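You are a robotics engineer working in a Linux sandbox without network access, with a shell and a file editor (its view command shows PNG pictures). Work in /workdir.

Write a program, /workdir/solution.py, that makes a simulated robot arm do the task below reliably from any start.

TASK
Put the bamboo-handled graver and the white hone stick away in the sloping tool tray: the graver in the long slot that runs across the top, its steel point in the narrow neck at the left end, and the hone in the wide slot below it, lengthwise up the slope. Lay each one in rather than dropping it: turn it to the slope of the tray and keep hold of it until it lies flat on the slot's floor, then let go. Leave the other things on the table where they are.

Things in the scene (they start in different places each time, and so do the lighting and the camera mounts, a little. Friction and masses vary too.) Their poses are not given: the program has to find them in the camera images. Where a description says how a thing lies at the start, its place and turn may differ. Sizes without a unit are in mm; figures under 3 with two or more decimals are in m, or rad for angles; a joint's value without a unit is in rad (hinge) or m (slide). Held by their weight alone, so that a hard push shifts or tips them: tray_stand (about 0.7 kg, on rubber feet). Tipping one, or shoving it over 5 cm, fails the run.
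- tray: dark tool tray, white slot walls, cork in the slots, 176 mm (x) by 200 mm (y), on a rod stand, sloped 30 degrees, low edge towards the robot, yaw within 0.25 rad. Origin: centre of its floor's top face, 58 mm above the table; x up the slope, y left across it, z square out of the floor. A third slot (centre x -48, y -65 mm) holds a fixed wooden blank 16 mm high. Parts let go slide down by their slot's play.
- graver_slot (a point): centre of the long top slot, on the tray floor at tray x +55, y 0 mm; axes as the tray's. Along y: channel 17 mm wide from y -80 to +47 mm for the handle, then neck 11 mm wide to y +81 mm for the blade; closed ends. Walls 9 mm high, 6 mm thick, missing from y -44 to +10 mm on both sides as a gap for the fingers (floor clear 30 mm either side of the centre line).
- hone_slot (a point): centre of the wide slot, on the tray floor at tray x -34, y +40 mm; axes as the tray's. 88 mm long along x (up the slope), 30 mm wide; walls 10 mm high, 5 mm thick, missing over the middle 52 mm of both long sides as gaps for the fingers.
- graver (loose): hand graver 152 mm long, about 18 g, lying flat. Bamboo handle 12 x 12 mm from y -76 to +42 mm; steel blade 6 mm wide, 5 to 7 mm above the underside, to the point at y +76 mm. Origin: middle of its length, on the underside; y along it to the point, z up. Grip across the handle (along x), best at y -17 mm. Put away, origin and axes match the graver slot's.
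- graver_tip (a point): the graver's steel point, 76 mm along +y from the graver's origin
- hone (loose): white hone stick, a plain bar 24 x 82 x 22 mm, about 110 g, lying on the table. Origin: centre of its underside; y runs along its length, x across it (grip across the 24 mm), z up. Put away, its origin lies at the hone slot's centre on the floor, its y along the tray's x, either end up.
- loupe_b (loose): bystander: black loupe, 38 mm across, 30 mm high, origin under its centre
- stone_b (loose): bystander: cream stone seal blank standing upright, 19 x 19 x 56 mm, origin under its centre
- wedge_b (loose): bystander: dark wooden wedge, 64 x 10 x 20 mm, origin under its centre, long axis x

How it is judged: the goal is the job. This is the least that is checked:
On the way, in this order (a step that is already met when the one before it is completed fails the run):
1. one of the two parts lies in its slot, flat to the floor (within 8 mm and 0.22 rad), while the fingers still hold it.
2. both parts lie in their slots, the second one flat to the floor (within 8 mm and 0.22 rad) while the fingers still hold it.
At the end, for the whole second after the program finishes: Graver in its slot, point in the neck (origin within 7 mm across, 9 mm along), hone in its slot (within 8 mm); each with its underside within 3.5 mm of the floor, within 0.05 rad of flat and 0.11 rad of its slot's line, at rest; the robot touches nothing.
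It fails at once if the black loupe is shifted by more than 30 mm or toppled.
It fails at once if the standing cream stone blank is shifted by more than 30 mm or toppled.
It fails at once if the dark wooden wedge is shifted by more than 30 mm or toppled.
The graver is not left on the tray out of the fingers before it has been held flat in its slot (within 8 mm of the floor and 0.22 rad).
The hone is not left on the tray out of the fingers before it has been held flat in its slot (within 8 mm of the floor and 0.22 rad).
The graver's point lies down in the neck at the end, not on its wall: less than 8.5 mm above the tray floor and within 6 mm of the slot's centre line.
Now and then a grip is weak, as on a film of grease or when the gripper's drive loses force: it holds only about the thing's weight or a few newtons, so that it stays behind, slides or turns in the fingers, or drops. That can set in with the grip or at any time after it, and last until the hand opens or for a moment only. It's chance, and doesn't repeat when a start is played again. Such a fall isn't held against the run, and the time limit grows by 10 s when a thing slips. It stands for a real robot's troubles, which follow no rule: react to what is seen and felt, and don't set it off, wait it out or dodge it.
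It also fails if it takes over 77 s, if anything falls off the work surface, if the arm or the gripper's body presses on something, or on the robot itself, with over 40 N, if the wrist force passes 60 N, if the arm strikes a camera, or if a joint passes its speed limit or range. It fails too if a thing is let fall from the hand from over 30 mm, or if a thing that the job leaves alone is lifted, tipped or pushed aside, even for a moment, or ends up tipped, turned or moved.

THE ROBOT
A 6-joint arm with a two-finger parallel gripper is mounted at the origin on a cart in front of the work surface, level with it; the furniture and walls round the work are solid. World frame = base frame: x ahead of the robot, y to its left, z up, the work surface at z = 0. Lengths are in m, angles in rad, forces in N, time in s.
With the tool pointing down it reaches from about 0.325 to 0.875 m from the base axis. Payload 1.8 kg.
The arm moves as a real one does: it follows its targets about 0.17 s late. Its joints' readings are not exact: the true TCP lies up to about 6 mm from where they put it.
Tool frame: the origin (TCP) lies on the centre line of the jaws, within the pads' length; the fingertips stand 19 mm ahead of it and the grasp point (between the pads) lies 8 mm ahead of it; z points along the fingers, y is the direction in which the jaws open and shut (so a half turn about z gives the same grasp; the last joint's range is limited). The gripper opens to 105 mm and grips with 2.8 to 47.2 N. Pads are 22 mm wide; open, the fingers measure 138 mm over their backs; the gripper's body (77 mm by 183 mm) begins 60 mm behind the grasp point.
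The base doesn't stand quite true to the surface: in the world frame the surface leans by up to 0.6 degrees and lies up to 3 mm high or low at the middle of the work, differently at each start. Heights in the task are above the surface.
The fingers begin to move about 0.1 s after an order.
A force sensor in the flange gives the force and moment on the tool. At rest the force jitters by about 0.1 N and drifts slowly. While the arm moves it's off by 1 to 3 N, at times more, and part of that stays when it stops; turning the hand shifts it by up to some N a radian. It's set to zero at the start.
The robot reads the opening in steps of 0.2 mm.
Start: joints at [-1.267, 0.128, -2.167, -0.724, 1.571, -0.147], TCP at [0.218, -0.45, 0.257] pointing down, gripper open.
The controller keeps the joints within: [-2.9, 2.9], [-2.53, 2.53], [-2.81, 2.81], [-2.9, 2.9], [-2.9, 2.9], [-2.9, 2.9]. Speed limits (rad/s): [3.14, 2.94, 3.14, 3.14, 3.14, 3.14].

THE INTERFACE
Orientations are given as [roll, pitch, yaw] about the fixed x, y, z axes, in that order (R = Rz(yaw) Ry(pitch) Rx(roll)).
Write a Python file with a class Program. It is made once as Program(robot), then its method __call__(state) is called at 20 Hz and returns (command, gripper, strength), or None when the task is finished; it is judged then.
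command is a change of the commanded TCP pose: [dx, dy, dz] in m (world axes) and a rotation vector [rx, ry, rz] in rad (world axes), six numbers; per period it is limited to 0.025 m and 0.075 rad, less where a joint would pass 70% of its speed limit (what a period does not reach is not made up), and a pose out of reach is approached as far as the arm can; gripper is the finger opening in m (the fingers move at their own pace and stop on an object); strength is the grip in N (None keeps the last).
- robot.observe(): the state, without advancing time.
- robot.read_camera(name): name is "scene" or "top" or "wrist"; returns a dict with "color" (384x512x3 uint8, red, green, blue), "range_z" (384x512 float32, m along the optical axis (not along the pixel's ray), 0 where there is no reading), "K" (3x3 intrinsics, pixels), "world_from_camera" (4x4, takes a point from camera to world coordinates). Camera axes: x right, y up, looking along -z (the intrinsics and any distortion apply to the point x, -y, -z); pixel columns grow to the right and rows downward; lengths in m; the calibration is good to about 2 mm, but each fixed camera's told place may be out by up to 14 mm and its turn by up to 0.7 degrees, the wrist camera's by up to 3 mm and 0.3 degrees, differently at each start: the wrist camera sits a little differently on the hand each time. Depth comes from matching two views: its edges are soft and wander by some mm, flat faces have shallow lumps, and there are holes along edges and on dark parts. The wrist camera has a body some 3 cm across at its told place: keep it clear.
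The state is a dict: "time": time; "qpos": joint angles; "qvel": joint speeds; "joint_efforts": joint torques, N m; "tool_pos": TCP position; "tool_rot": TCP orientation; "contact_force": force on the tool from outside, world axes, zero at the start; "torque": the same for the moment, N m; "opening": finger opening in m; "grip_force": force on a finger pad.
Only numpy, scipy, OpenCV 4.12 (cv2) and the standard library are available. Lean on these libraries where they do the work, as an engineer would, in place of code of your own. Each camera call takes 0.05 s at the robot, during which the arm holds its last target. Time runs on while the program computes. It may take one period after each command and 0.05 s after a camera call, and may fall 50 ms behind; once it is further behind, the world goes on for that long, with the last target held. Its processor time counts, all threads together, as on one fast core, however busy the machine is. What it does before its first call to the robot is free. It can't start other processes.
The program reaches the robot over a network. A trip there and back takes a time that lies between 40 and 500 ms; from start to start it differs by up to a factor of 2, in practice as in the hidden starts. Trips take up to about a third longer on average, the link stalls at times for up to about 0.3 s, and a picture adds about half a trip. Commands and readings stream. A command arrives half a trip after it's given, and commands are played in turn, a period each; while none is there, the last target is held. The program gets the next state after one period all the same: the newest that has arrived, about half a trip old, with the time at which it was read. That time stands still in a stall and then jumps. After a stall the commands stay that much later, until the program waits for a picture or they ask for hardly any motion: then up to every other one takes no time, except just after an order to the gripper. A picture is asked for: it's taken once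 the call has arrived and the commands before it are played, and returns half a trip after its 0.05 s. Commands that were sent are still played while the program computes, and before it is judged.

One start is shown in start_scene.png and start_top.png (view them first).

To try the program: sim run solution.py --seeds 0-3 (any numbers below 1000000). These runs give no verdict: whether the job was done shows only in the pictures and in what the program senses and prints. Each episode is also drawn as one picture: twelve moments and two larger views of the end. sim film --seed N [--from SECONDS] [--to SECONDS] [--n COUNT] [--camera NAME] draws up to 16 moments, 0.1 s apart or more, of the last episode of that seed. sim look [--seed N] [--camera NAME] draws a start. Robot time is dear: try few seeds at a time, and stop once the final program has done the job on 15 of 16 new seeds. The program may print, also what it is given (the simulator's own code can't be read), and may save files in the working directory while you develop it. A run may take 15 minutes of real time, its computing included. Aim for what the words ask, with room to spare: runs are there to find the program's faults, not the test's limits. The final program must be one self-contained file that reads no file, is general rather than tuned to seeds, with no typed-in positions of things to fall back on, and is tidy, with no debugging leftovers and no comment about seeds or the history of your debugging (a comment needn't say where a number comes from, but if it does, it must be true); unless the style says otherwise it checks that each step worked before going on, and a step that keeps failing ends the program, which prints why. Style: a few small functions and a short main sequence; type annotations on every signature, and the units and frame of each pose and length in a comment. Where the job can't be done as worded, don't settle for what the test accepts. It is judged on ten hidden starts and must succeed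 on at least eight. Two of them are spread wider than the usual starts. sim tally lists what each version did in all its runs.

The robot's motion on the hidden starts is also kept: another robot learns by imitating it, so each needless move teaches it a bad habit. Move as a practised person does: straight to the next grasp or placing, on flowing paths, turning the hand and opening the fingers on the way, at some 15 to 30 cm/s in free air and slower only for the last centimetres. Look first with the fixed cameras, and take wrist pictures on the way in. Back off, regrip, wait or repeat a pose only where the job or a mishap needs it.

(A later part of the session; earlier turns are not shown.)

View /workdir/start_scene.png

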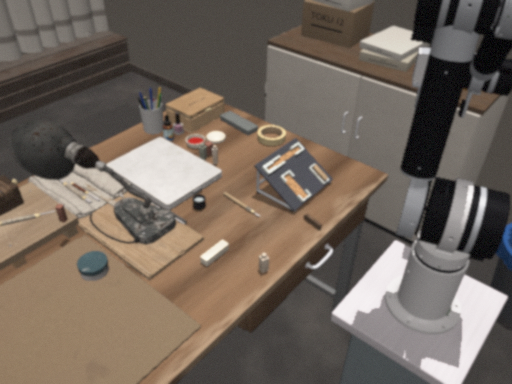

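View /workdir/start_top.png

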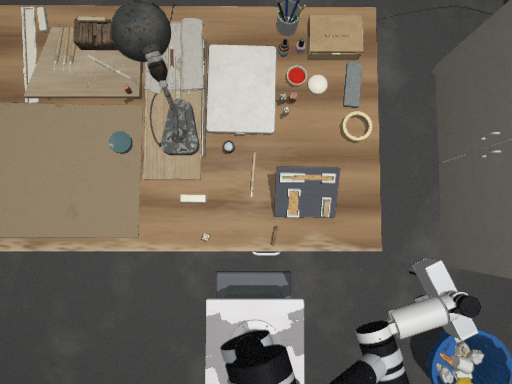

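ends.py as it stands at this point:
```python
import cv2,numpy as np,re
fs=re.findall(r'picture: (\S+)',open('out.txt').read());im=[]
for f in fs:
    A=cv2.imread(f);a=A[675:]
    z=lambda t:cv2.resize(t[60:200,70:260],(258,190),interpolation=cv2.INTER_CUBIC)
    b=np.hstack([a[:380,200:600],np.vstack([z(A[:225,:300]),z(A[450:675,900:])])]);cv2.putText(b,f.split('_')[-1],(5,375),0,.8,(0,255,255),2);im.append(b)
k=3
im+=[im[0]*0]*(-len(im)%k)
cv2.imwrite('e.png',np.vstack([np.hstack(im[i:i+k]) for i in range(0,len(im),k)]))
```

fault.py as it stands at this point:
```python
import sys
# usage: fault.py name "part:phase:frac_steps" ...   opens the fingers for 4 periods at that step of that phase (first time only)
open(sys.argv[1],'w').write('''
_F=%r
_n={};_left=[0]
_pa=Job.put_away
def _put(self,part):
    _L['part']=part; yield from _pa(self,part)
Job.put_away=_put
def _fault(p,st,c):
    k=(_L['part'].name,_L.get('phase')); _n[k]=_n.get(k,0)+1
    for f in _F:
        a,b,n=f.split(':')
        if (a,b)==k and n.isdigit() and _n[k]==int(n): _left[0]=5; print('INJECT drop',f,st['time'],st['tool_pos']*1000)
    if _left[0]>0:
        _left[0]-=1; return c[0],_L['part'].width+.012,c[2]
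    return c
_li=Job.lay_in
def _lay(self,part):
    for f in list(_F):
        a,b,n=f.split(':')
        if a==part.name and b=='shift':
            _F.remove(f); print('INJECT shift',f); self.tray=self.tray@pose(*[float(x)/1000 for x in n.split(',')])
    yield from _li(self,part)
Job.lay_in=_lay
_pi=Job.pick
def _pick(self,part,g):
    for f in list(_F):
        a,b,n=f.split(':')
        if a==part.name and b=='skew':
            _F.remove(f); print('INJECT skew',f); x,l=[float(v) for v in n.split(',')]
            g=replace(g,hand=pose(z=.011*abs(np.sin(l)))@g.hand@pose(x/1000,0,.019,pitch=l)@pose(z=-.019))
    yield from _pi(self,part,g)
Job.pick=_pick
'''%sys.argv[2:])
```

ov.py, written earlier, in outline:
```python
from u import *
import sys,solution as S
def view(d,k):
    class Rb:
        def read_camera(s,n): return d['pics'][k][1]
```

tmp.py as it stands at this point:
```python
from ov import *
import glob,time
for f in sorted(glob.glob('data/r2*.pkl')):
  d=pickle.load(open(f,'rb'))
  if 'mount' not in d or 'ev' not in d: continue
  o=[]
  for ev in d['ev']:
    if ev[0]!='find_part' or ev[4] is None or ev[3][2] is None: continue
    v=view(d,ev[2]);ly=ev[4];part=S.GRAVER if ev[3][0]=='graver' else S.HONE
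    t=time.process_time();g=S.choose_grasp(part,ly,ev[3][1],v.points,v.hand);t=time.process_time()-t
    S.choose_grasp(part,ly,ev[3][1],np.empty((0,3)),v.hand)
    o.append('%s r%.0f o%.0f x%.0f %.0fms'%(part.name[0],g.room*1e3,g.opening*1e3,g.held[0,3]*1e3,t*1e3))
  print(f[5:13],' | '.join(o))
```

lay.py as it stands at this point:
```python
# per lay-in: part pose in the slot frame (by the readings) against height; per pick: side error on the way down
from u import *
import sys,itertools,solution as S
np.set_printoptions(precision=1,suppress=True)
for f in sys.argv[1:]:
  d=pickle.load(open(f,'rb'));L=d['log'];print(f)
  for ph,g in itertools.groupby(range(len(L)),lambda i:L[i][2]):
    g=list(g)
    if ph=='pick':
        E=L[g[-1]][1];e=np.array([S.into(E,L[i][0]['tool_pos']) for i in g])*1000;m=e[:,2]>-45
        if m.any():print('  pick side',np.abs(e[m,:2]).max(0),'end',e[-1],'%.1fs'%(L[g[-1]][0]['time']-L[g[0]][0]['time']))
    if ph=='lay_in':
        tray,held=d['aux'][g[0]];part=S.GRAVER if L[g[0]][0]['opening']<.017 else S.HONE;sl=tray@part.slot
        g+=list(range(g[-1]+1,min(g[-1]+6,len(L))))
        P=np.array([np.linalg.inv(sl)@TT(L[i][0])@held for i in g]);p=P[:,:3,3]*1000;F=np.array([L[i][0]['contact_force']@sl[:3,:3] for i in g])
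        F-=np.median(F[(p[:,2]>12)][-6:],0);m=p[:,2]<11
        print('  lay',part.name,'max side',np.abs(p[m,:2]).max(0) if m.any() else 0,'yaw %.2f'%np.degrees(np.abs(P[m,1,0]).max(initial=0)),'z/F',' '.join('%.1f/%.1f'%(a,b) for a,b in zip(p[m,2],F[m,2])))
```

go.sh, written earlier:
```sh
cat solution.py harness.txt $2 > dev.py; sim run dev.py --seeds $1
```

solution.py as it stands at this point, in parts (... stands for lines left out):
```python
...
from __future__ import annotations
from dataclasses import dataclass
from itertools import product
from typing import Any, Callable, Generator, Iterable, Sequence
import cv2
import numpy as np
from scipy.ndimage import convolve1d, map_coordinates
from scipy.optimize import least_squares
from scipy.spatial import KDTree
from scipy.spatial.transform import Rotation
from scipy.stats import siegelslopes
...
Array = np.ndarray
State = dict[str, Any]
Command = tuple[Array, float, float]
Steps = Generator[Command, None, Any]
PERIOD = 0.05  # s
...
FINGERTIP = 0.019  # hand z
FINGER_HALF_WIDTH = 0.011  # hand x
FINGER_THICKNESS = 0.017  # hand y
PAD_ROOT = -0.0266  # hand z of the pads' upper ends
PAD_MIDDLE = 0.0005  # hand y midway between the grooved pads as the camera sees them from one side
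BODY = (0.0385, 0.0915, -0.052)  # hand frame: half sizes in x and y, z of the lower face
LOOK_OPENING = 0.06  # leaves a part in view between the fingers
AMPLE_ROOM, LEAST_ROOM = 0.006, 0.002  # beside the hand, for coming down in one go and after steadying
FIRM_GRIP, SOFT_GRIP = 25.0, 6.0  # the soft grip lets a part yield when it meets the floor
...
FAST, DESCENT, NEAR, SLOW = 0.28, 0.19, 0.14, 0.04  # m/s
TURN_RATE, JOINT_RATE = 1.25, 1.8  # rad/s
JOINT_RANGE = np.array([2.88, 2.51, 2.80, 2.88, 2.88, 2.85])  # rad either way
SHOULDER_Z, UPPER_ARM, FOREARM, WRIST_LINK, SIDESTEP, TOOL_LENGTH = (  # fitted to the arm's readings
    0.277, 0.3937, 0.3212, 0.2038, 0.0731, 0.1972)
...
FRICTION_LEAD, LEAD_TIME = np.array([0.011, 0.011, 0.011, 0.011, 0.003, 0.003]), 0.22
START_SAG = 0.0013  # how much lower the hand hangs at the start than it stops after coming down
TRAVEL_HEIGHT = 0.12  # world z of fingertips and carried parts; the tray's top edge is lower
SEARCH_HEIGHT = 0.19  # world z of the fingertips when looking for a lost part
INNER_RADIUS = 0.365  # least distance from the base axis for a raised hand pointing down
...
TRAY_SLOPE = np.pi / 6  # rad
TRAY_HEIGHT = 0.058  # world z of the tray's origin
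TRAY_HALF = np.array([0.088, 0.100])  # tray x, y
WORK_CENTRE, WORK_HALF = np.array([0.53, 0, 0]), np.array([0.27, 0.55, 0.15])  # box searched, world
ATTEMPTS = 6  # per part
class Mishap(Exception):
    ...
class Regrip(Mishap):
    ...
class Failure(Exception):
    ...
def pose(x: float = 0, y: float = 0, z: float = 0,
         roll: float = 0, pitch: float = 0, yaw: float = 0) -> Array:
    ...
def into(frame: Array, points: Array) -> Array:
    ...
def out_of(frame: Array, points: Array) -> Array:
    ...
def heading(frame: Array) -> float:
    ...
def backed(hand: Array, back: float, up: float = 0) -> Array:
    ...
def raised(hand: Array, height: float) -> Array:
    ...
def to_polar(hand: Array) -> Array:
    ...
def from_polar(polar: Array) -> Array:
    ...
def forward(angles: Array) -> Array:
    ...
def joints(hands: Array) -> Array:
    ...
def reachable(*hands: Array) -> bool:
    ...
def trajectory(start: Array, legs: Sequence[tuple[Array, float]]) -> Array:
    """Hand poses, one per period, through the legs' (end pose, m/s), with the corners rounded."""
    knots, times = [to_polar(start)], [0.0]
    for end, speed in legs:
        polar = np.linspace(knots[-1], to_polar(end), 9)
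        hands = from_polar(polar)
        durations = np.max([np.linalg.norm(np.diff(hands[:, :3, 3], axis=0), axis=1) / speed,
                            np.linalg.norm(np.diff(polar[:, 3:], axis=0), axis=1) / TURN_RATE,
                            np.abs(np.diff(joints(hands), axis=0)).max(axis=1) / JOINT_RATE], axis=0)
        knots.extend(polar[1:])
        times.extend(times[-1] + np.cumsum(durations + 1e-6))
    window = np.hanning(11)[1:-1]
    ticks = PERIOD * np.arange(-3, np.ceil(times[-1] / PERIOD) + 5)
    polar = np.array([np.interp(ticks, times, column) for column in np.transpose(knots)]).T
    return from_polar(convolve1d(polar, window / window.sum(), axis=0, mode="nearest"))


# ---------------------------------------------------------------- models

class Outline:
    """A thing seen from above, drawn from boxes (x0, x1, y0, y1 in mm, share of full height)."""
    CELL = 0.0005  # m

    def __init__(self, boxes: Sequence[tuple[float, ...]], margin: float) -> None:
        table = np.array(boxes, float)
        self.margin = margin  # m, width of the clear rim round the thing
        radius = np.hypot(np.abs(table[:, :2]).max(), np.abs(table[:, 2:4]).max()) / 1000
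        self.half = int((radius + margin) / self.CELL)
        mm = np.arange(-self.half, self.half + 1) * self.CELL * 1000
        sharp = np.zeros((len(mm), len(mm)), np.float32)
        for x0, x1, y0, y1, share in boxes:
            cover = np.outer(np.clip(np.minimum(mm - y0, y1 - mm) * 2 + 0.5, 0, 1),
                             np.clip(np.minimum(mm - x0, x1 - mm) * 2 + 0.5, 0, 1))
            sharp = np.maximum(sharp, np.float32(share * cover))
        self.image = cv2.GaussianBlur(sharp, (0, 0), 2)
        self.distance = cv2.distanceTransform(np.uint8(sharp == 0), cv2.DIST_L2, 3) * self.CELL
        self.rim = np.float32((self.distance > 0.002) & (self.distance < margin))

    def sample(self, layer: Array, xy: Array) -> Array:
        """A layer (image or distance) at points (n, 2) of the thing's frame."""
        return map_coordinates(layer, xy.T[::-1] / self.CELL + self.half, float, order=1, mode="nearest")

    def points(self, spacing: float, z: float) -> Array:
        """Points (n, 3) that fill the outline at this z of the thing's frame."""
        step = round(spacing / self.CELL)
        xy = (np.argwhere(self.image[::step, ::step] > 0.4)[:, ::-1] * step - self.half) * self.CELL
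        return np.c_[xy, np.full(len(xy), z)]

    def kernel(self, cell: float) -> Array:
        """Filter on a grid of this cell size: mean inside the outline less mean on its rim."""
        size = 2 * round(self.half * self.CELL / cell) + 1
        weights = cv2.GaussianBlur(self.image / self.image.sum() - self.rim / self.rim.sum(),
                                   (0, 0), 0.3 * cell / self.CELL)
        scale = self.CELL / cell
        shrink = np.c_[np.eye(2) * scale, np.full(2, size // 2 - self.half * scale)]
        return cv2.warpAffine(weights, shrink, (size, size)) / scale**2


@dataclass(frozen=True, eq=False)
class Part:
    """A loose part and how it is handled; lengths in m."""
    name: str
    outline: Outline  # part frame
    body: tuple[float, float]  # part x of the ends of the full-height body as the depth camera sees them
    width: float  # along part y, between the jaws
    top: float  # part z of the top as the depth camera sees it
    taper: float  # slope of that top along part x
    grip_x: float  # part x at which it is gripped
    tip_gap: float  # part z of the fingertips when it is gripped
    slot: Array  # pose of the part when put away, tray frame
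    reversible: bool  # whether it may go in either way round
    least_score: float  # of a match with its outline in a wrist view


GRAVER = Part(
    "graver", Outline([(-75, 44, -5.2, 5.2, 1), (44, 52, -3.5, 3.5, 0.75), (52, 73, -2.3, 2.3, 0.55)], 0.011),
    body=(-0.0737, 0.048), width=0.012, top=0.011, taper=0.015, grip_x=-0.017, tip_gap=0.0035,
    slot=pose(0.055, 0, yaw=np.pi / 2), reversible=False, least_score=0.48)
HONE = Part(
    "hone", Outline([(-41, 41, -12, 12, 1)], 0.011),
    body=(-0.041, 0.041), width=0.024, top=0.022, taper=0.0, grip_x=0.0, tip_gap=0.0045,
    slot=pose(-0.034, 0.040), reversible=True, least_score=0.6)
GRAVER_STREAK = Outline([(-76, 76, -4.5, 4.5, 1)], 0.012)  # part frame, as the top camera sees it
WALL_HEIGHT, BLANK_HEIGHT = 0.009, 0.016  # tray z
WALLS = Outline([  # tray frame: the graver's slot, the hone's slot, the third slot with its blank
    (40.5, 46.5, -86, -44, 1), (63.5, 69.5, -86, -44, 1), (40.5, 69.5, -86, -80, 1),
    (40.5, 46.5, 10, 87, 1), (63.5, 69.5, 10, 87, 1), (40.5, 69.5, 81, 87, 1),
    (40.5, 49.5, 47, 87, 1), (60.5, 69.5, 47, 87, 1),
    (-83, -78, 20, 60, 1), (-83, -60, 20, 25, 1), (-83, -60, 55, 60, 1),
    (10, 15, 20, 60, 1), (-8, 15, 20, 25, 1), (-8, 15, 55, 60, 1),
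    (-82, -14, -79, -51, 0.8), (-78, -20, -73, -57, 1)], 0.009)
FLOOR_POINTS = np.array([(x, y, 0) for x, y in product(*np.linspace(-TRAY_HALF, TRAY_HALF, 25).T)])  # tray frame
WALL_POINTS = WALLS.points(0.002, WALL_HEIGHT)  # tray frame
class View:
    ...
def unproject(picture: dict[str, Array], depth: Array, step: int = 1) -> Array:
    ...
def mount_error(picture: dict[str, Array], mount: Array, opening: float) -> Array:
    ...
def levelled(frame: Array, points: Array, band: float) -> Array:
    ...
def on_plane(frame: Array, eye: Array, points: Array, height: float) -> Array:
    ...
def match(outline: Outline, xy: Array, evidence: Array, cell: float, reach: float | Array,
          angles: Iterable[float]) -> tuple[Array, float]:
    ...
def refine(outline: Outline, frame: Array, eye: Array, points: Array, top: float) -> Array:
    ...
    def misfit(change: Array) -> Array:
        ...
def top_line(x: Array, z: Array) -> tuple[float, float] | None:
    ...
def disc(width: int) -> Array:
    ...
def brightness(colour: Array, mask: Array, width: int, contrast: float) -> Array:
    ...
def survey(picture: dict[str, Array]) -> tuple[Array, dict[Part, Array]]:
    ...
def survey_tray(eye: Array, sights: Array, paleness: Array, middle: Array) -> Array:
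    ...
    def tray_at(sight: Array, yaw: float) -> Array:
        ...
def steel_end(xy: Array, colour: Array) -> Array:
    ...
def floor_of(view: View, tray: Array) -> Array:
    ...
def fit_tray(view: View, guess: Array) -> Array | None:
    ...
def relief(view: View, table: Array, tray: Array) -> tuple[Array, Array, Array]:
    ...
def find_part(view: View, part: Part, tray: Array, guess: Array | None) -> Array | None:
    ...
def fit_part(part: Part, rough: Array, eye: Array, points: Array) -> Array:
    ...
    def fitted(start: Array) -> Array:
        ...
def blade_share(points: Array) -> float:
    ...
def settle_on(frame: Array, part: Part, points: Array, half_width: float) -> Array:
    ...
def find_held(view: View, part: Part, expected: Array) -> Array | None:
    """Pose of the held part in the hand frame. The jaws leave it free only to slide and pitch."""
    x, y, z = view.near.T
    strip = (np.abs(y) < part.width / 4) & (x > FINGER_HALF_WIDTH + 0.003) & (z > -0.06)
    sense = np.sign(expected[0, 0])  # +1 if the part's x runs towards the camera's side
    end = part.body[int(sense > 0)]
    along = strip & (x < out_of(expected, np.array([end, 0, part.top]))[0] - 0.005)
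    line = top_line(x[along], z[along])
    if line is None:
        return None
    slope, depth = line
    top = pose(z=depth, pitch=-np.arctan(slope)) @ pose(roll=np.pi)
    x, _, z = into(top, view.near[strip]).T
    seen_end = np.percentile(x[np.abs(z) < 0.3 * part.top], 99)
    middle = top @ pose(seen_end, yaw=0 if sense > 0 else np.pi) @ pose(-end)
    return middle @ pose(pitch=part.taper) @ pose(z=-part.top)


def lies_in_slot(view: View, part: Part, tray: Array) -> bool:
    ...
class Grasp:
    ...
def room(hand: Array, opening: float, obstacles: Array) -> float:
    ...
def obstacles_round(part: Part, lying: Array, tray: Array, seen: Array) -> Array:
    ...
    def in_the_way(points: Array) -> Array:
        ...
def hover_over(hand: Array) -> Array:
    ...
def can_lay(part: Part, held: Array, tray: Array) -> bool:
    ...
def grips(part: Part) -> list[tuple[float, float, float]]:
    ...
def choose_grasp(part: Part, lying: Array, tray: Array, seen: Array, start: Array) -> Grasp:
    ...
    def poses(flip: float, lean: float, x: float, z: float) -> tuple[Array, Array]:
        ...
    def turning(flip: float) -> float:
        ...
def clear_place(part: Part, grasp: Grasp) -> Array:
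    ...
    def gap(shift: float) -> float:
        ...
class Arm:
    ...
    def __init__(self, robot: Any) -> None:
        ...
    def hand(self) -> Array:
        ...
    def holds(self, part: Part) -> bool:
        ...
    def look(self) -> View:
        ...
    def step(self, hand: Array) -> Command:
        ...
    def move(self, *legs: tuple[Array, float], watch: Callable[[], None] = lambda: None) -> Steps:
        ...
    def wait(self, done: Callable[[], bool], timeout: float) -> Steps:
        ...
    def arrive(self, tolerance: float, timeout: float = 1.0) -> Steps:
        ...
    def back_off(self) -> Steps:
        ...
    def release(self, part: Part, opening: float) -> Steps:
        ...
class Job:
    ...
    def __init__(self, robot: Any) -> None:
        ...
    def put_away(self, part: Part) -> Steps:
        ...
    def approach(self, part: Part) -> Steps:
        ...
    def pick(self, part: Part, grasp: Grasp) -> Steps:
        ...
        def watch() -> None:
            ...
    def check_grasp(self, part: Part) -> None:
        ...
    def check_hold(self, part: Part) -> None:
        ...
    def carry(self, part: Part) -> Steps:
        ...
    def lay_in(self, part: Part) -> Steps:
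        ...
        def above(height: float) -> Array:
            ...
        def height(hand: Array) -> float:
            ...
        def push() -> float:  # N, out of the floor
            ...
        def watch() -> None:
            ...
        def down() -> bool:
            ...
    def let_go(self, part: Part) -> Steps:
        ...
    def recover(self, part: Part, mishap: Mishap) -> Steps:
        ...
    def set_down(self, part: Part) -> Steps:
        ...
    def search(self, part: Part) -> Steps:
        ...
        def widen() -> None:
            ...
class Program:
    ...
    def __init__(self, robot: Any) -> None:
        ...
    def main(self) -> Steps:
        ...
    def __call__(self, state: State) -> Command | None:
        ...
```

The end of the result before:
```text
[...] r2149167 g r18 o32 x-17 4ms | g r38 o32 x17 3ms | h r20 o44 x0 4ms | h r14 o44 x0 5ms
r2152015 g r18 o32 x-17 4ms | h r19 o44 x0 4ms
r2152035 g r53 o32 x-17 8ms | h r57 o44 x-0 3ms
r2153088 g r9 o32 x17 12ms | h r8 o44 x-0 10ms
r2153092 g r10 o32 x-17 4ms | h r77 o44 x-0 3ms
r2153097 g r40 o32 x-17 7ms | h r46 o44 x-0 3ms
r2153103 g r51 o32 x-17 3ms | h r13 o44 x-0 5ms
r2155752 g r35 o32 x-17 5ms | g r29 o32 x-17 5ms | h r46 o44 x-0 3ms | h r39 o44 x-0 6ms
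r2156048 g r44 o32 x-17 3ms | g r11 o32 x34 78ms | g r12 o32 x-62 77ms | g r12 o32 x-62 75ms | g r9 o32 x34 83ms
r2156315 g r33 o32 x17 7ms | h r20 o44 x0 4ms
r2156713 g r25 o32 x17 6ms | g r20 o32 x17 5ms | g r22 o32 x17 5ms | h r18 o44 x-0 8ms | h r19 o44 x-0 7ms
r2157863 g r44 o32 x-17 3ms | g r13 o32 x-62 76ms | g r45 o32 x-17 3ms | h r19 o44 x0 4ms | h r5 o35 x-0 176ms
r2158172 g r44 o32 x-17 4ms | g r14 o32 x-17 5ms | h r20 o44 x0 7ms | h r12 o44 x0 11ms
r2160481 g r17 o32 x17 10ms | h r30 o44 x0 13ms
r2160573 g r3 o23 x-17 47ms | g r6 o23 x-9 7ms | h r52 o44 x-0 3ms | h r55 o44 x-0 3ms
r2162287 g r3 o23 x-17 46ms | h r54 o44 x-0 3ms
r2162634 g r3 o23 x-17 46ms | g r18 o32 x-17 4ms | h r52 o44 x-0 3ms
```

```bash
cd /workdir && awk 'length>120' solution.py; python3 -m pyflakes solution.py 2>&1 | head; sim run solution.py --seeds 1010-1015 | tee out.txt; python3 ends.py
```

View /workdir/e.png

```text
seed 1010: ran (21.39 s, 0.17 s of it while the program computed)
  peaks (forces smoothed over 0.04 s; joint_speed as a share of its limit): {'wrist_N': 9.81, 'joint_speed': 0.57}
seed 1011: ran (22.12 s, 0.16 s of it while the program computed)
  peaks (forces smoothed over 0.04 s; joint_speed as a share of its limit): {'wrist_N': 10.5, 'joint_speed': 0.52}
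seed 1012: ran (21.37 s, 0.17 s of it while the program computed)
  peaks (forces smoothed over 0.04 s; joint_speed as a share of its limit): {'wrist_N': 12.56, 'joint_speed': 0.56}
seed 1013: ran (37.75 s, 0.57 s of it while the program computed)
  peaks (forces smoothed over 0.04 s; joint_speed as a share of its limit): {'wrist_N': 12.68, 'joint_speed': 0.58}
  printed:
    hone: it slipped out of the fingers
    hone: it has moved too far in the fingers
seed 1014: ran (20.23 s, 0.17 s of it while the program computed)
  peaks (forces smoothed over 0.04 s; joint_speed as a share of its limit): {'wrist_N': 7.4, 'joint_speed': 0.48}
seed 1015: ran (21.76 s, 0.16 s of it while the program computed)
  peaks (forces smoothed over 0.04 s; joint_speed as a share of its limit): {'wrist_N': 11.4, 'joint_speed': 0.52}
seed 1010 drawn, picture: /workdir/pics/film_46_1010.png
seed 1011 drawn, picture: /workdir/pics/film_46_1011.png
seed 1012 drawn, picture: /workdir/pics/film_46_1012.png
seed 1013 drawn, picture: /workdir/pics/film_46_1013.png
seed 1014 drawn, picture: /workdir/pics/film_46_1014.png
seed 1015 drawn, picture: /workdir/pics/film_46_1015.png
6 run
```

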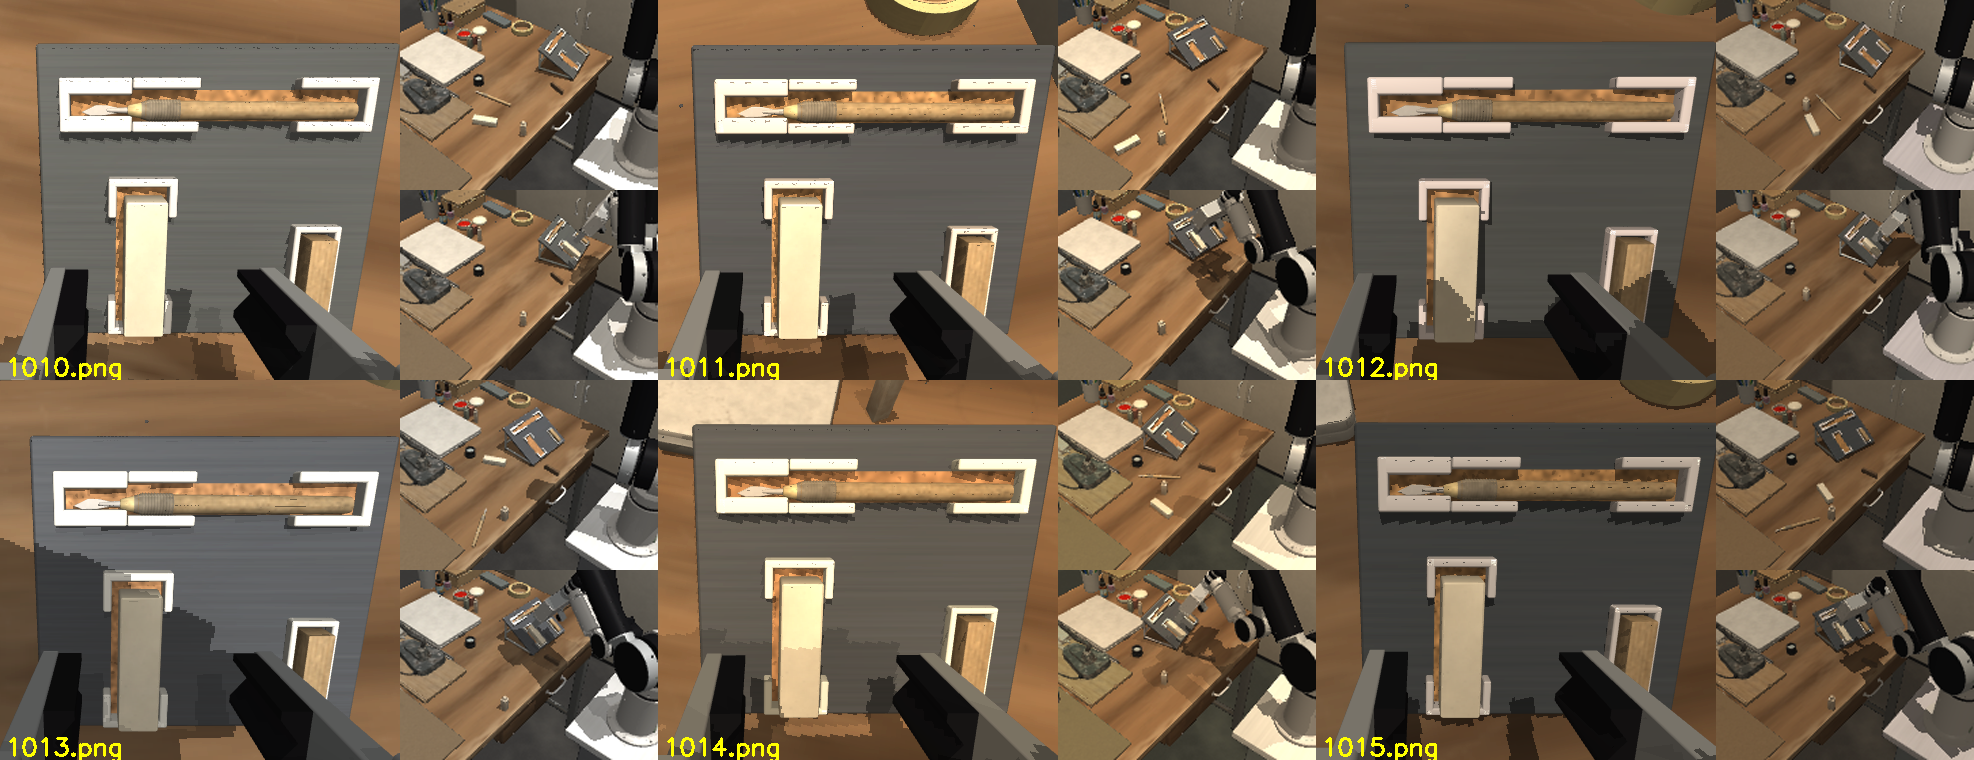

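```bash
cd /workdir && sim tally | tail -2; sim film --seed 1013 --from 13 --to 30 --n 16
```

```text
version 17, dev.py: 1 runs, on seeds 1001; peak wrist force 10 N, highest fall 0 mm, largest shift of a thing to be left alone 0 mm
version 18, solution.py as it stands: 6 runs, on seeds 1010-1015; peak wrist force 13 N, highest fall 0 mm, largest shift of a thing to be left alone 0 mm
picture: /workdir/pics/part_1_1013.png
```

View /workdir/pics/part_1_1013.png

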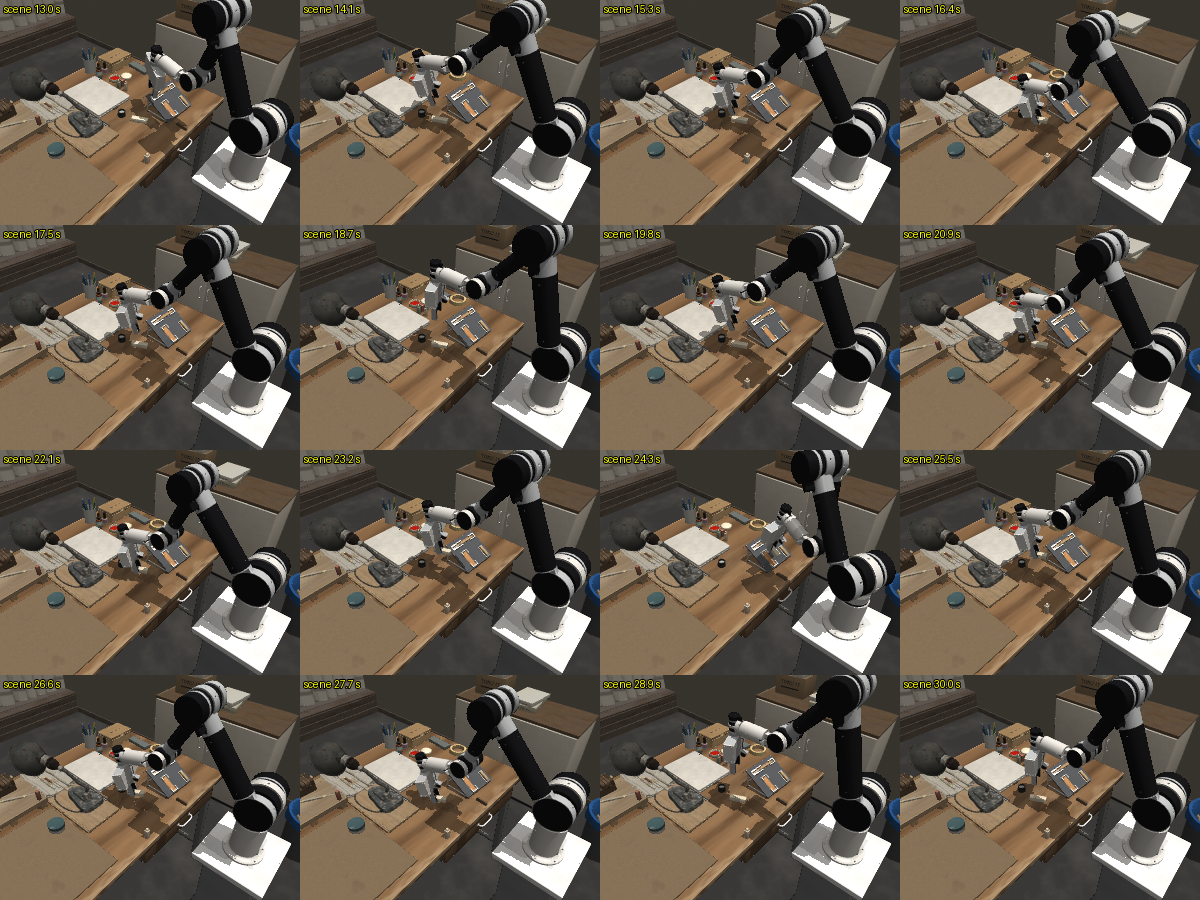

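```bash
cd /workdir && sim film --seed 1013 --from 21.8 --to 25.1 --n 12 --camera wrist
```

```text
picture: /workdir/pics/part_2_1013.png
```

View /workdir/pics/part_2_1013.png

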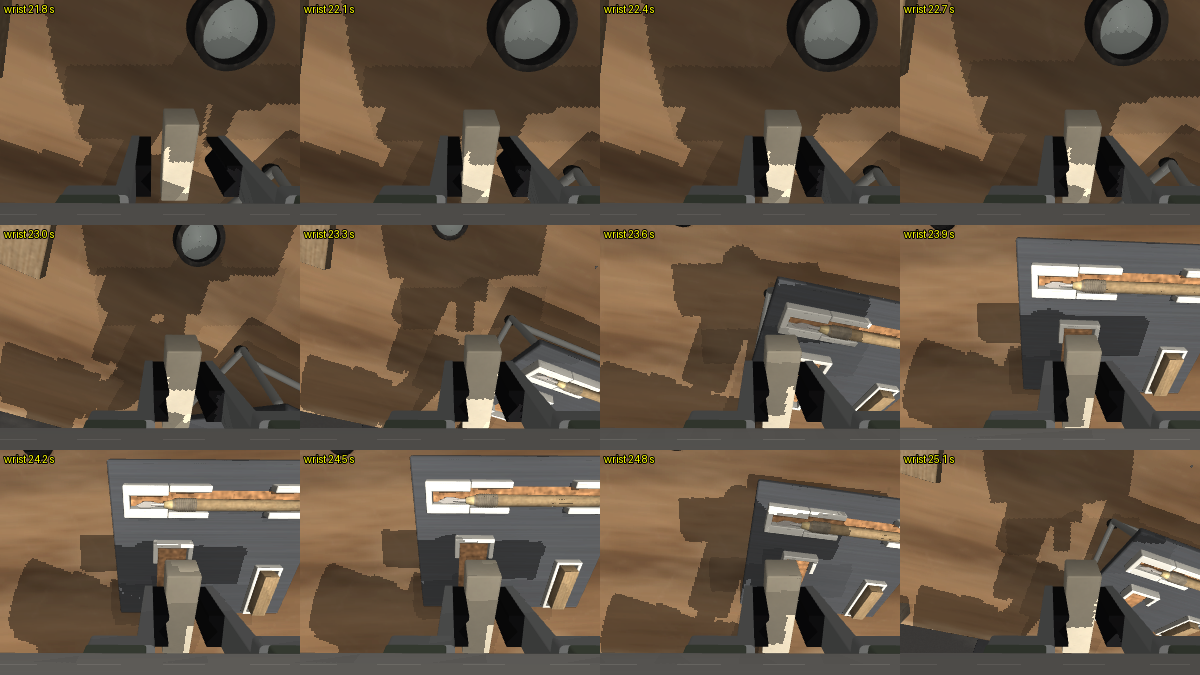

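```bash
cd /workdir && python3 fault.py fa.txt hone:carry:1 && bash go.sh 1013 fa.txt
```

```text
seed 1013: ran (37.63 s, 0.47 s of it while the program computed)
  peaks (forces smoothed over 0.04 s; joint_speed as a share of its limit): {'wrist_N': 12.39, 'joint_speed': 0.57}
  printed:
      4.1 find_part 24ms graver [370.2 294.4  -4.4  -0.6   0.2 -62.3] vs guess [ 3.3  0.8 -4.4 -0.6  0.2  0.7]
      4.1 choose_grasp 4ms [  17.    -0.    22.5 -180.     0.     0. ] open 32 yaw -1.09 room 25
      9.1 find_held 0ms in expected [ 0.7 -0.   0.6 -0.   0.4 -0. ]
      9.1 fit_tray 20ms [ 483.2 -131.1   52.     0.7  -29.6   -2.9] vs guess [-0.2  5.3 -6.8  0.7  0.4 -0.1]
          ends [-1.1 -0.2]
     13.4 find_part 23ms hone [533.2  43.8  -6.9   0.5  -0.1  26.5] vs guess [ 1.5  0.7 -6.9  0.5 -0.1 -0.5]
     13.4 choose_grasp 135ms [ -5.4  -0.   28.8 180.   17.2   0. ] open 44 yaw 0.46 room 5
    INJECT drop hone:carry:1 16.65 [545.8  49.1  18.9]
    hone: it slipped out of the fingers
     18.0 fit_tray 11ms None
     18.0 find_part 24ms hone [563.5  48.   -7.3   0.4   0.4   4.6] vs guess None
     19.0 find_part 20ms hone [563.3  48.1  -7.    0.3   0.9   4.2] vs guess [-0.1  0.1  0.3 -0.1  0.5 -0.4]
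     19.0 choose_grasp 84ms [ -5.4  -0.   28.8 180.   17.2   0. ] open 44 yaw 0.07 room 3
     23.9 find_held 0ms None
     23.9 fit_tray 24ms [ 483.4 -132.6   52.3    0.2  -29.5   -2.5] vs guess [ 0.4 -1.4  0.1 -0.3  0.1  0.4]
    hone: it has moved too far in the fingers
     28.6 fit_tray 12ms None
     28.6 find_part 28ms hone [519.8  69.2  -6.7   0.5   0.5  26. ] vs guess None
     29.4 find_part 16ms hone [519.4  69.2  -6.3   0.5   0.4  25.7] vs guess [-0.4  0.2  0.3  0.  -0.1 -0.3]
     29.4 choose_grasp 12ms [  -8.    -0.    23.5 -180.     0.     0. ] open 44 yaw 0.45 room 7
     33.5 find_held 4ms in expected [ 0.2 -0.   1.2 -0.   0.7 -0. ]
     33.5 fit_tray 20ms [ 483.5 -132.2   52.7    0.4  -29.5   -2.9] vs guess [ 0.2  0.3  0.3  0.   0.  -0.4]
          ends [0.1 0. ]
    data/r2164231_3392.pkl
seed 1013 drawn, picture: /workdir/pics/film_47_1013.png
1 run
```

```bash
cd /workdir && cat > tmp.py <<'E'
from ov import *
import glob
import matplotlib; matplotlib.use('Agg'); import matplotlib.pyplot as P
fig,ax=P.subplots(3,4,figsize=(18,11));ax=iter(ax.ravel())
for f in ['data/r2164231_3392.pkl']+sorted(glob.glob('data/r215[3-8]*.pkl'))[::2]:
  d=pickle.load(open(f,'rb'))
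  for ev in d['ev']:
    if ev[0]!='find_held':continue
    part=S.GRAVER if ev[3][0]=='graver' else S.HONE
    v=view(d,ev[2]);x,y,z=v.near.T*1000;m=abs(y)<part.width*250
    a=next(ax,None)
    if a is None:break
    a.plot(x[m],-z[m],'.',ms=2);e=S.out_of(ev[3][1],np.array([[part.body[0],0,part.top],[part.body[1],0,part.top]]))*1000;a.plot(e[:,0],-e[:,2],'r');a.set_title(f[5:13]+part.name);a.axis('equal');a.grid()
P.tight_layout();P.savefig('m.png',dpi=80)
E
python3 tmp.py
```

View /workdir/m.png

```text
Traceback (most recent call last):
  File "/workdir/tmp.py", line 3, in <module>
    import matplotlib; matplotlib.use('Agg'); import matplotlib.pyplot as P
    ^^^^^^^^^^^^^^^^^
ModuleNotFoundError: No module named 'matplotlib'
```

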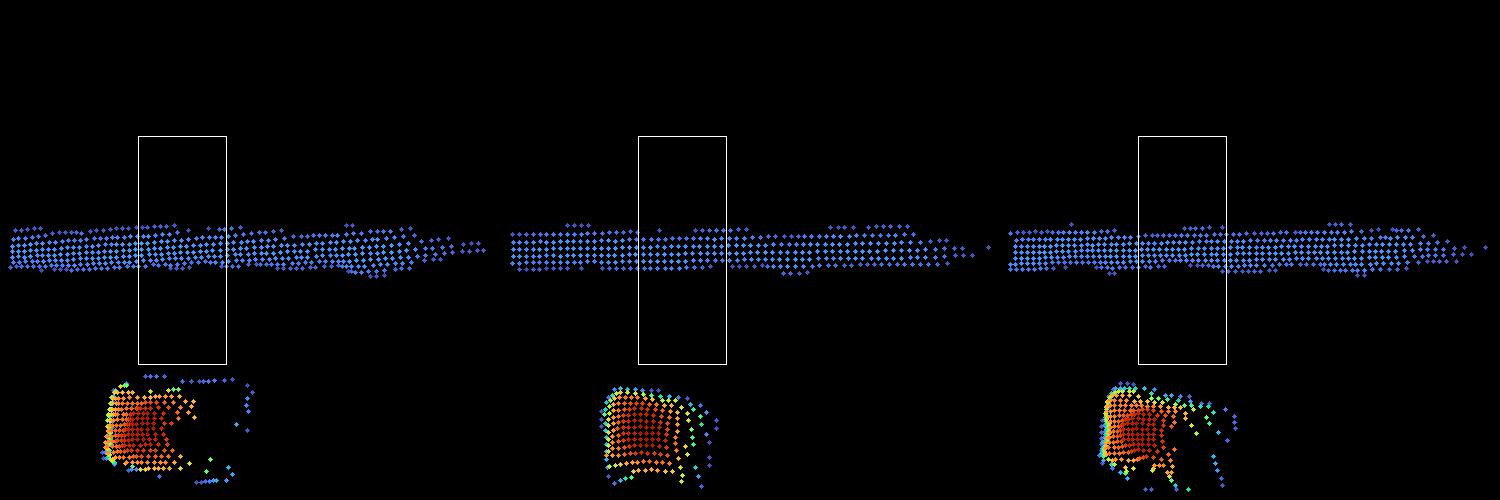

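```bash
cd /workdir && cat > tmp.py <<'E'
from ov import *
import glob
ims=[]
for f in ['data/r2164231_3392.pkl']+sorted(glob.glob('data/r215[3-8]*.pkl'))[::2]:
  d=pickle.load(open(f,'rb'))
  for ev in d['ev']:
    if ev[0]!='find_held':continue
    part=S.GRAVER if ev[3][0]=='graver' else S.HONE
    v=view(d,ev[2]);x,y,z=v.near.T*1000;m=abs(y)<part.width*250
    im=np.zeros((300,600,3),np.uint8);px=lambda a,b:(int(250+a*4),int(150+b*4))
    for a in(-11,11):cv2.line(im,px(a,-40),px(a,19),(90,90,90))
    e=S.out_of(ev[3][1],np.array([[part.body[0],0,part.top],[part.body[1],0,part.top]]))*1000
    cv2.line(im,px(e[0,0],e[0,2]),px(e[1,0],e[1,2]),(0,0,255))
    for a,b in zip(x[m],z[m]):cv2.circle(im,px(a,b),0,(255,255,255))
    cv2.putText(im,f[5:13]+part.name,(5,15),0,.5,(0,255,0));ims.append(im)
cv2.imwrite('m.png',np.vstack([np.hstack(ims[i:i+3]) for i in range(0,12,3)]))
E
python3 tmp.py
```

View /workdir/m.png

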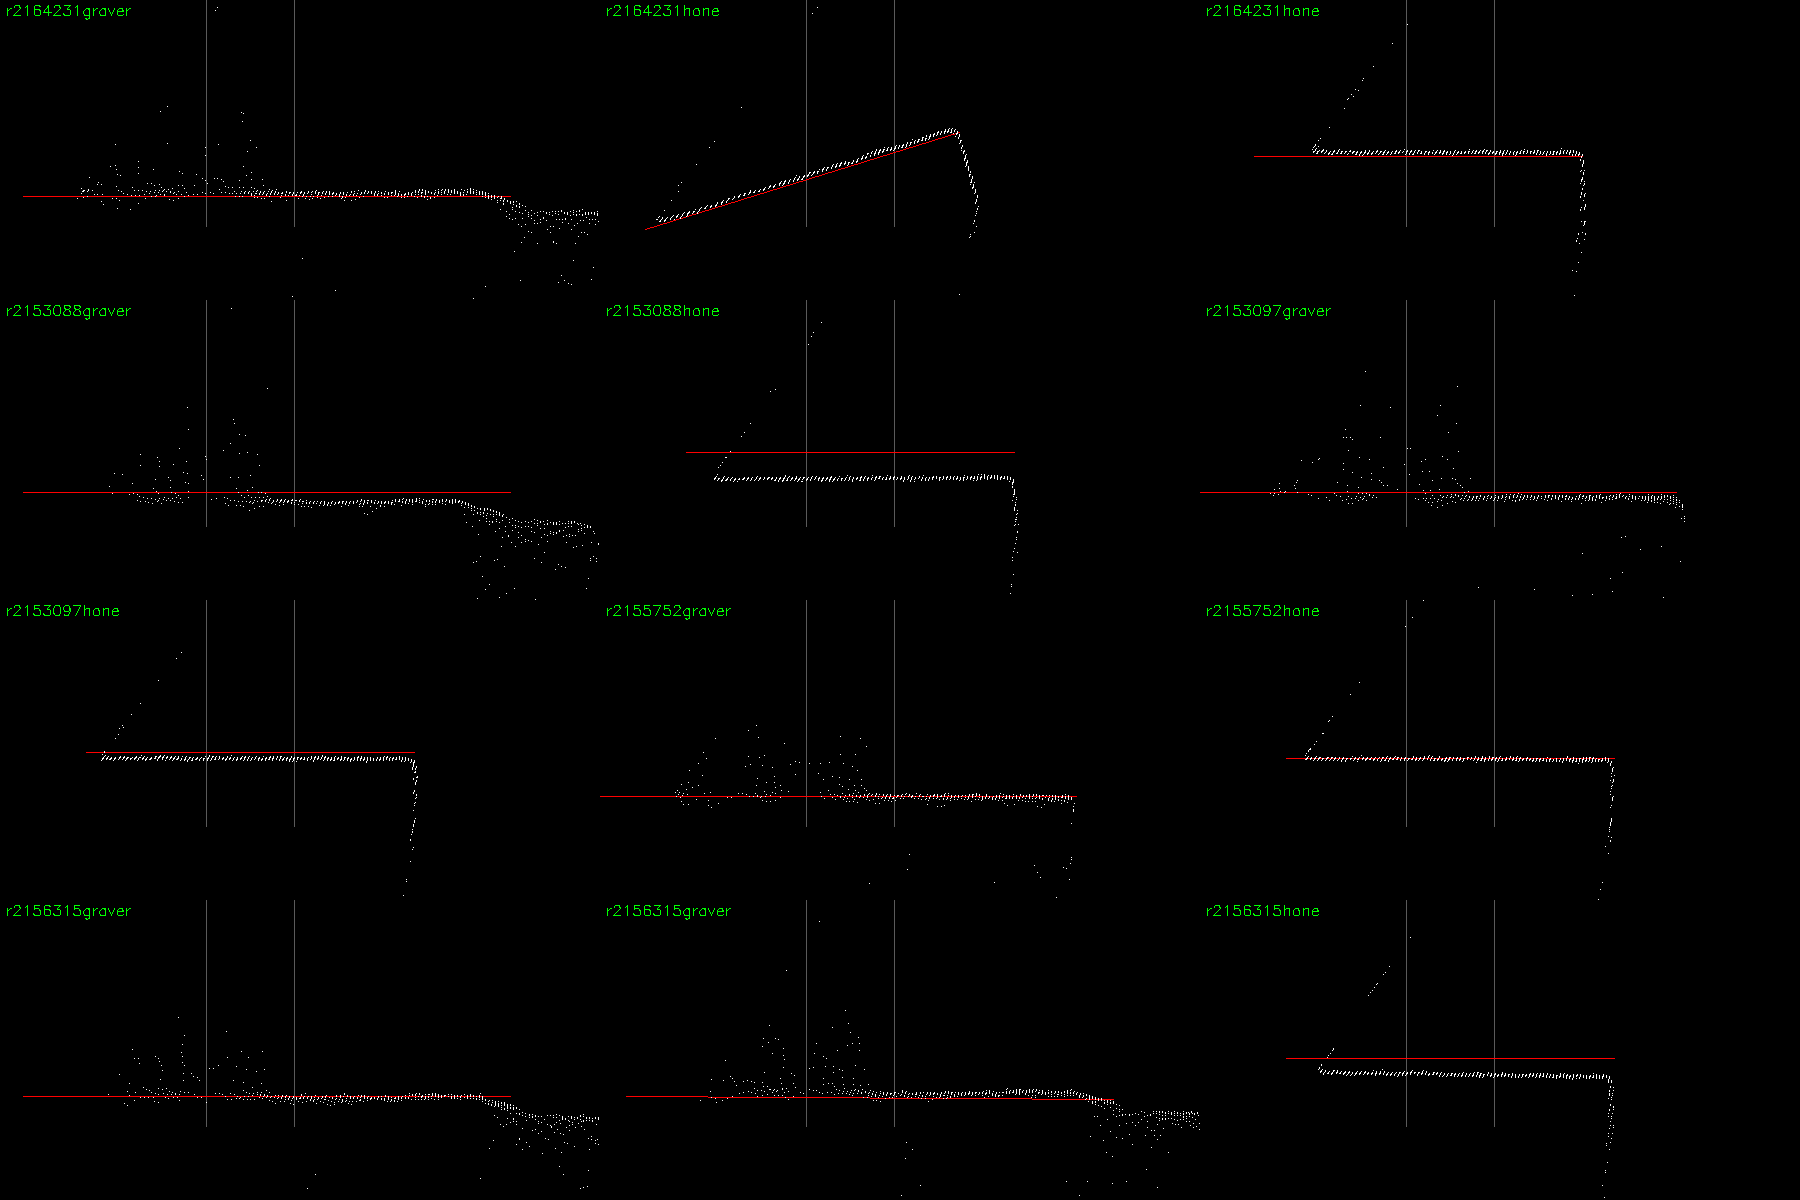

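```bash
cd /workdir && python3 - <<'E'
s=open('solution.py').read()
def rep(a,b):
    global s
    assert s.count(a)==1,a
    s=s.replace(a,b)
rep('''    slot: Array  # pose of the part when put away''','''    shows_from: float  # hand x beyond which the wrist camera sees its top clearly when it is held
    slot: Array  # pose of the part when put away''')
rep('''    slot=pose(0.055, 0,''','''    shows_from=0.014, slot=pose(0.055, 0,''')
rep('''    slot=pose(-0.034, 0.040)''','''    shows_from=-0.022, slot=pose(-0.034, 0.040)''')
rep('(x > FINGER_HALF_WIDTH + 0.003) & (z > -0.06)','(x > part.shows_from) & (z > -0.06)')
open('solution.py','w').write(s)
E
cat > tmp.py <<'E'
from ov import *
import glob
np.set_printoptions(precision=1)
six=lambda T:np.r_[T[:3,3]*1000,np.degrees(R.from_matrix(T[:3,:3]).as_euler('xyz'))]
for f in sorted(glob.glob('data/r21[56]*.pkl')):
  d=pickle.load(open(f,'rb'))
  for ev in d['ev']:
    if ev[0]!='find_held' or ev[3][0]!='hone':continue
    n=S.find_held(view(d,ev[2]),S.HONE,ev[3][1])
    print(f[5:13],'vs exp',six(np.linalg.inv(ev[3][1])@n),'vs old',None if ev[4] is None else six(np.linalg.inv(ev[4])@n),S.can_lay(S.HONE,n,d['aux'][-1][0]) if 'aux' in d else '')
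E
python3 tmp.py; bash go.sh 1013 | tee out.txt; python3 lay.py $(ls -t data/r*.pkl | head -1)
```

```text
r2152015 vs exp [ 0.  -0.  -1.8 -0.  -0.2  0. ] vs old [-0.4  0.  -0.1  0.  -0.  -0. ] True
r2152035 vs exp [-0.6 -0.  -2.  -0.  -0.2 -0. ] vs old [-0.1  0.  -0.1  0.  -0.3 -0. ] True
r2153088 vs exp [ 0.2 -0.  -6.7 -0.  -0.3 -0. ] vs old [-0.1  0.  -0.1  0.  -0.2 -0. ] True
r2153092 vs exp [-0.6 -0.  -2.  -0.   0.3 -0. ] vs old [-0.2 -0.   0.1  0.   0.2  0. ] True
r2153097 vs exp [ 0.5 -0.  -1.7 -0.   0.1 -0. ] vs old [-0.1  0.  -0.   0.  -0.  -0. ] True
r2153103 vs exp [-0.7 -0.  -1.7 -0.   0.1 -0. ] vs old [-0.4 -0.   0.3  0.   0.6  0. ] True
r2155752 vs exp [-0.4 -0.  -0.2 -0.   0.3 -0. ] vs old [ 0.  -0.   0.   0.  -0.2 -0. ] True
r2156315 vs exp [-0.9 -0.  -4.  -0.   0.9 -0. ] vs old [-0.1  0.  -0.   0.  -0.  -0. ] True
r2156315 vs exp [-0.6 -0.   2.7  0.   0.6  0. ] vs old [-0.4 -0.   0.2  0.   0.5  0. ] True
r2156713 vs exp [-9.8 -0.  -1.2 -0.  14.3 -0. ] vs old [-0.6  0.  -0.4  0.  -0.8 -0. ] False
r2156713 vs exp [-1.4 -0.  -1.2 -0.  -0.1 -0. ] vs old [-0.2  0.  -0.   0.  -0.  -0. ] True
r2157863 vs exp [-0.  -0.   0.2 -0.   0.1 -0. ] vs old [-0.2 -0.   0.   0.   0.1  0. ] True
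r2157863 vs exp [ 0.9 -0.   0.1 -0.   0.2 -0. ] vs old [-0.2 -0.   0.1  0.   0.4  0. ] True
r2158172 vs exp [ 0.8 -0.   0.9 -0.   0.5 -0. ] vs old [-0.1  0.  -0.1  0.  -0.2 -0. ] True
r2160481 vs exp [ 0.6 -0.  -1.  -0.   0.  -0. ] vs old [-0.   0.  -0.2  0.  -0.4 -0. ] True
r2160573 vs exp [ 0.6 -0.  -0.4 -0.   0.3 -0. ] vs old [-0.1 -0.   0.   0.   0.1  0. ] True
r2162287 vs exp [ 1.3 -0.  -0.2 -0.  -0.1 -0. ] vs old [-0.   0.  -0.1  0.  -0.2 -0. ] True
r2162634 vs exp [ 2.  -0.  -0.7 -0.   0.5 -0. ] vs old [-0.1  0.  -0.   0.  -0.1 -0. ] True
r2164231 vs exp [-0.1 -0.   1.  -0.  -0.4  0. ] vs old None True
r2164231 vs exp [ 0.3 -0.   0.9 -0.   0.  -0. ] vs old [ 0.1  0.  -0.3  0.  -0.6 -0. ] True
seed 1013: ran (22.49 s, 0.33 s of it while the program computed)
  peaks (forces smoothed over 0.04 s; joint_speed as a share of its limit): {'wrist_N': 12.27, 'joint_speed': 0.56}
  printed:
      4.1 find_part 27ms graver [370.2 294.4  -4.4  -0.6   0.2 -62.3] vs guess [ 3.3  0.8 -4.4 -0.6  0.2  0.7]
      4.1 choose_grasp 8ms [  17.    -0.    22.5 -180.     0.     0. ] open 32 yaw -1.09 room 25
      9.1 find_held 4ms in expected [ 0.7 -0.   0.6 -0.   0.4 -0. ]
      9.1 fit_tray 24ms [ 483.2 -131.1   52.     0.7  -29.6   -2.9] vs guess [-0.2  5.3 -6.8  0.7  0.4 -0.1]
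          ends [-1.1 -0.2]
     13.4 find_part 24ms hone [533.2  43.8  -6.9   0.5  -0.1  26.5] vs guess [ 1.5  0.7 -6.9  0.5 -0.1 -0.5]
     13.4 choose_grasp 128ms [ -5.4  -0.   28.8 180.   17.2   0. ] open 44 yaw 0.46 room 5
     18.2 find_held 0ms in expected [-0.2 -0.   1.2 -0.   0.5  0. ]
     18.2 fit_tray 23ms [ 483.4 -132.5   52.3    0.2  -29.5   -2.4] vs guess [ 0.4 -1.4  0.1 -0.3  0.1  0.4]
          ends [ 0.2 -0. ]
    data/r2164827_3490.pkl
seed 1013 drawn, picture: /workdir/pics/film_48_1013.png
1 run
data/r2164827_3490.pkl
  pick side [2.4 5.9] end [-0.3  0.5 -0.3] 1.9s
  lay graver max side [0.5 0.5] yaw 0.03 z/F 10.0/-0.0 8.1/0.0 6.2/-0.4 4.0/-0.3 2.7/-0.1 1.1/-0.0 0.2/-0.2 -0.2/5.3 -0.2/6.3 -0.2/6.9 -0.2/6.9 -0.3/0.6
  pick side [0.2 0.7] end [0.1 0.6 0.1] 3.1s
  lay hone max side [0.3 1. ] yaw 0.10 z/F 9.2/0.6 7.6/0.3 5.6/0.5 3.5/0.1 1.9/0.1 0.9/0.1 0.3/12.6 0.1/13.1 -0.0/12.7 -0.1/12.8 -0.2/1.8
```

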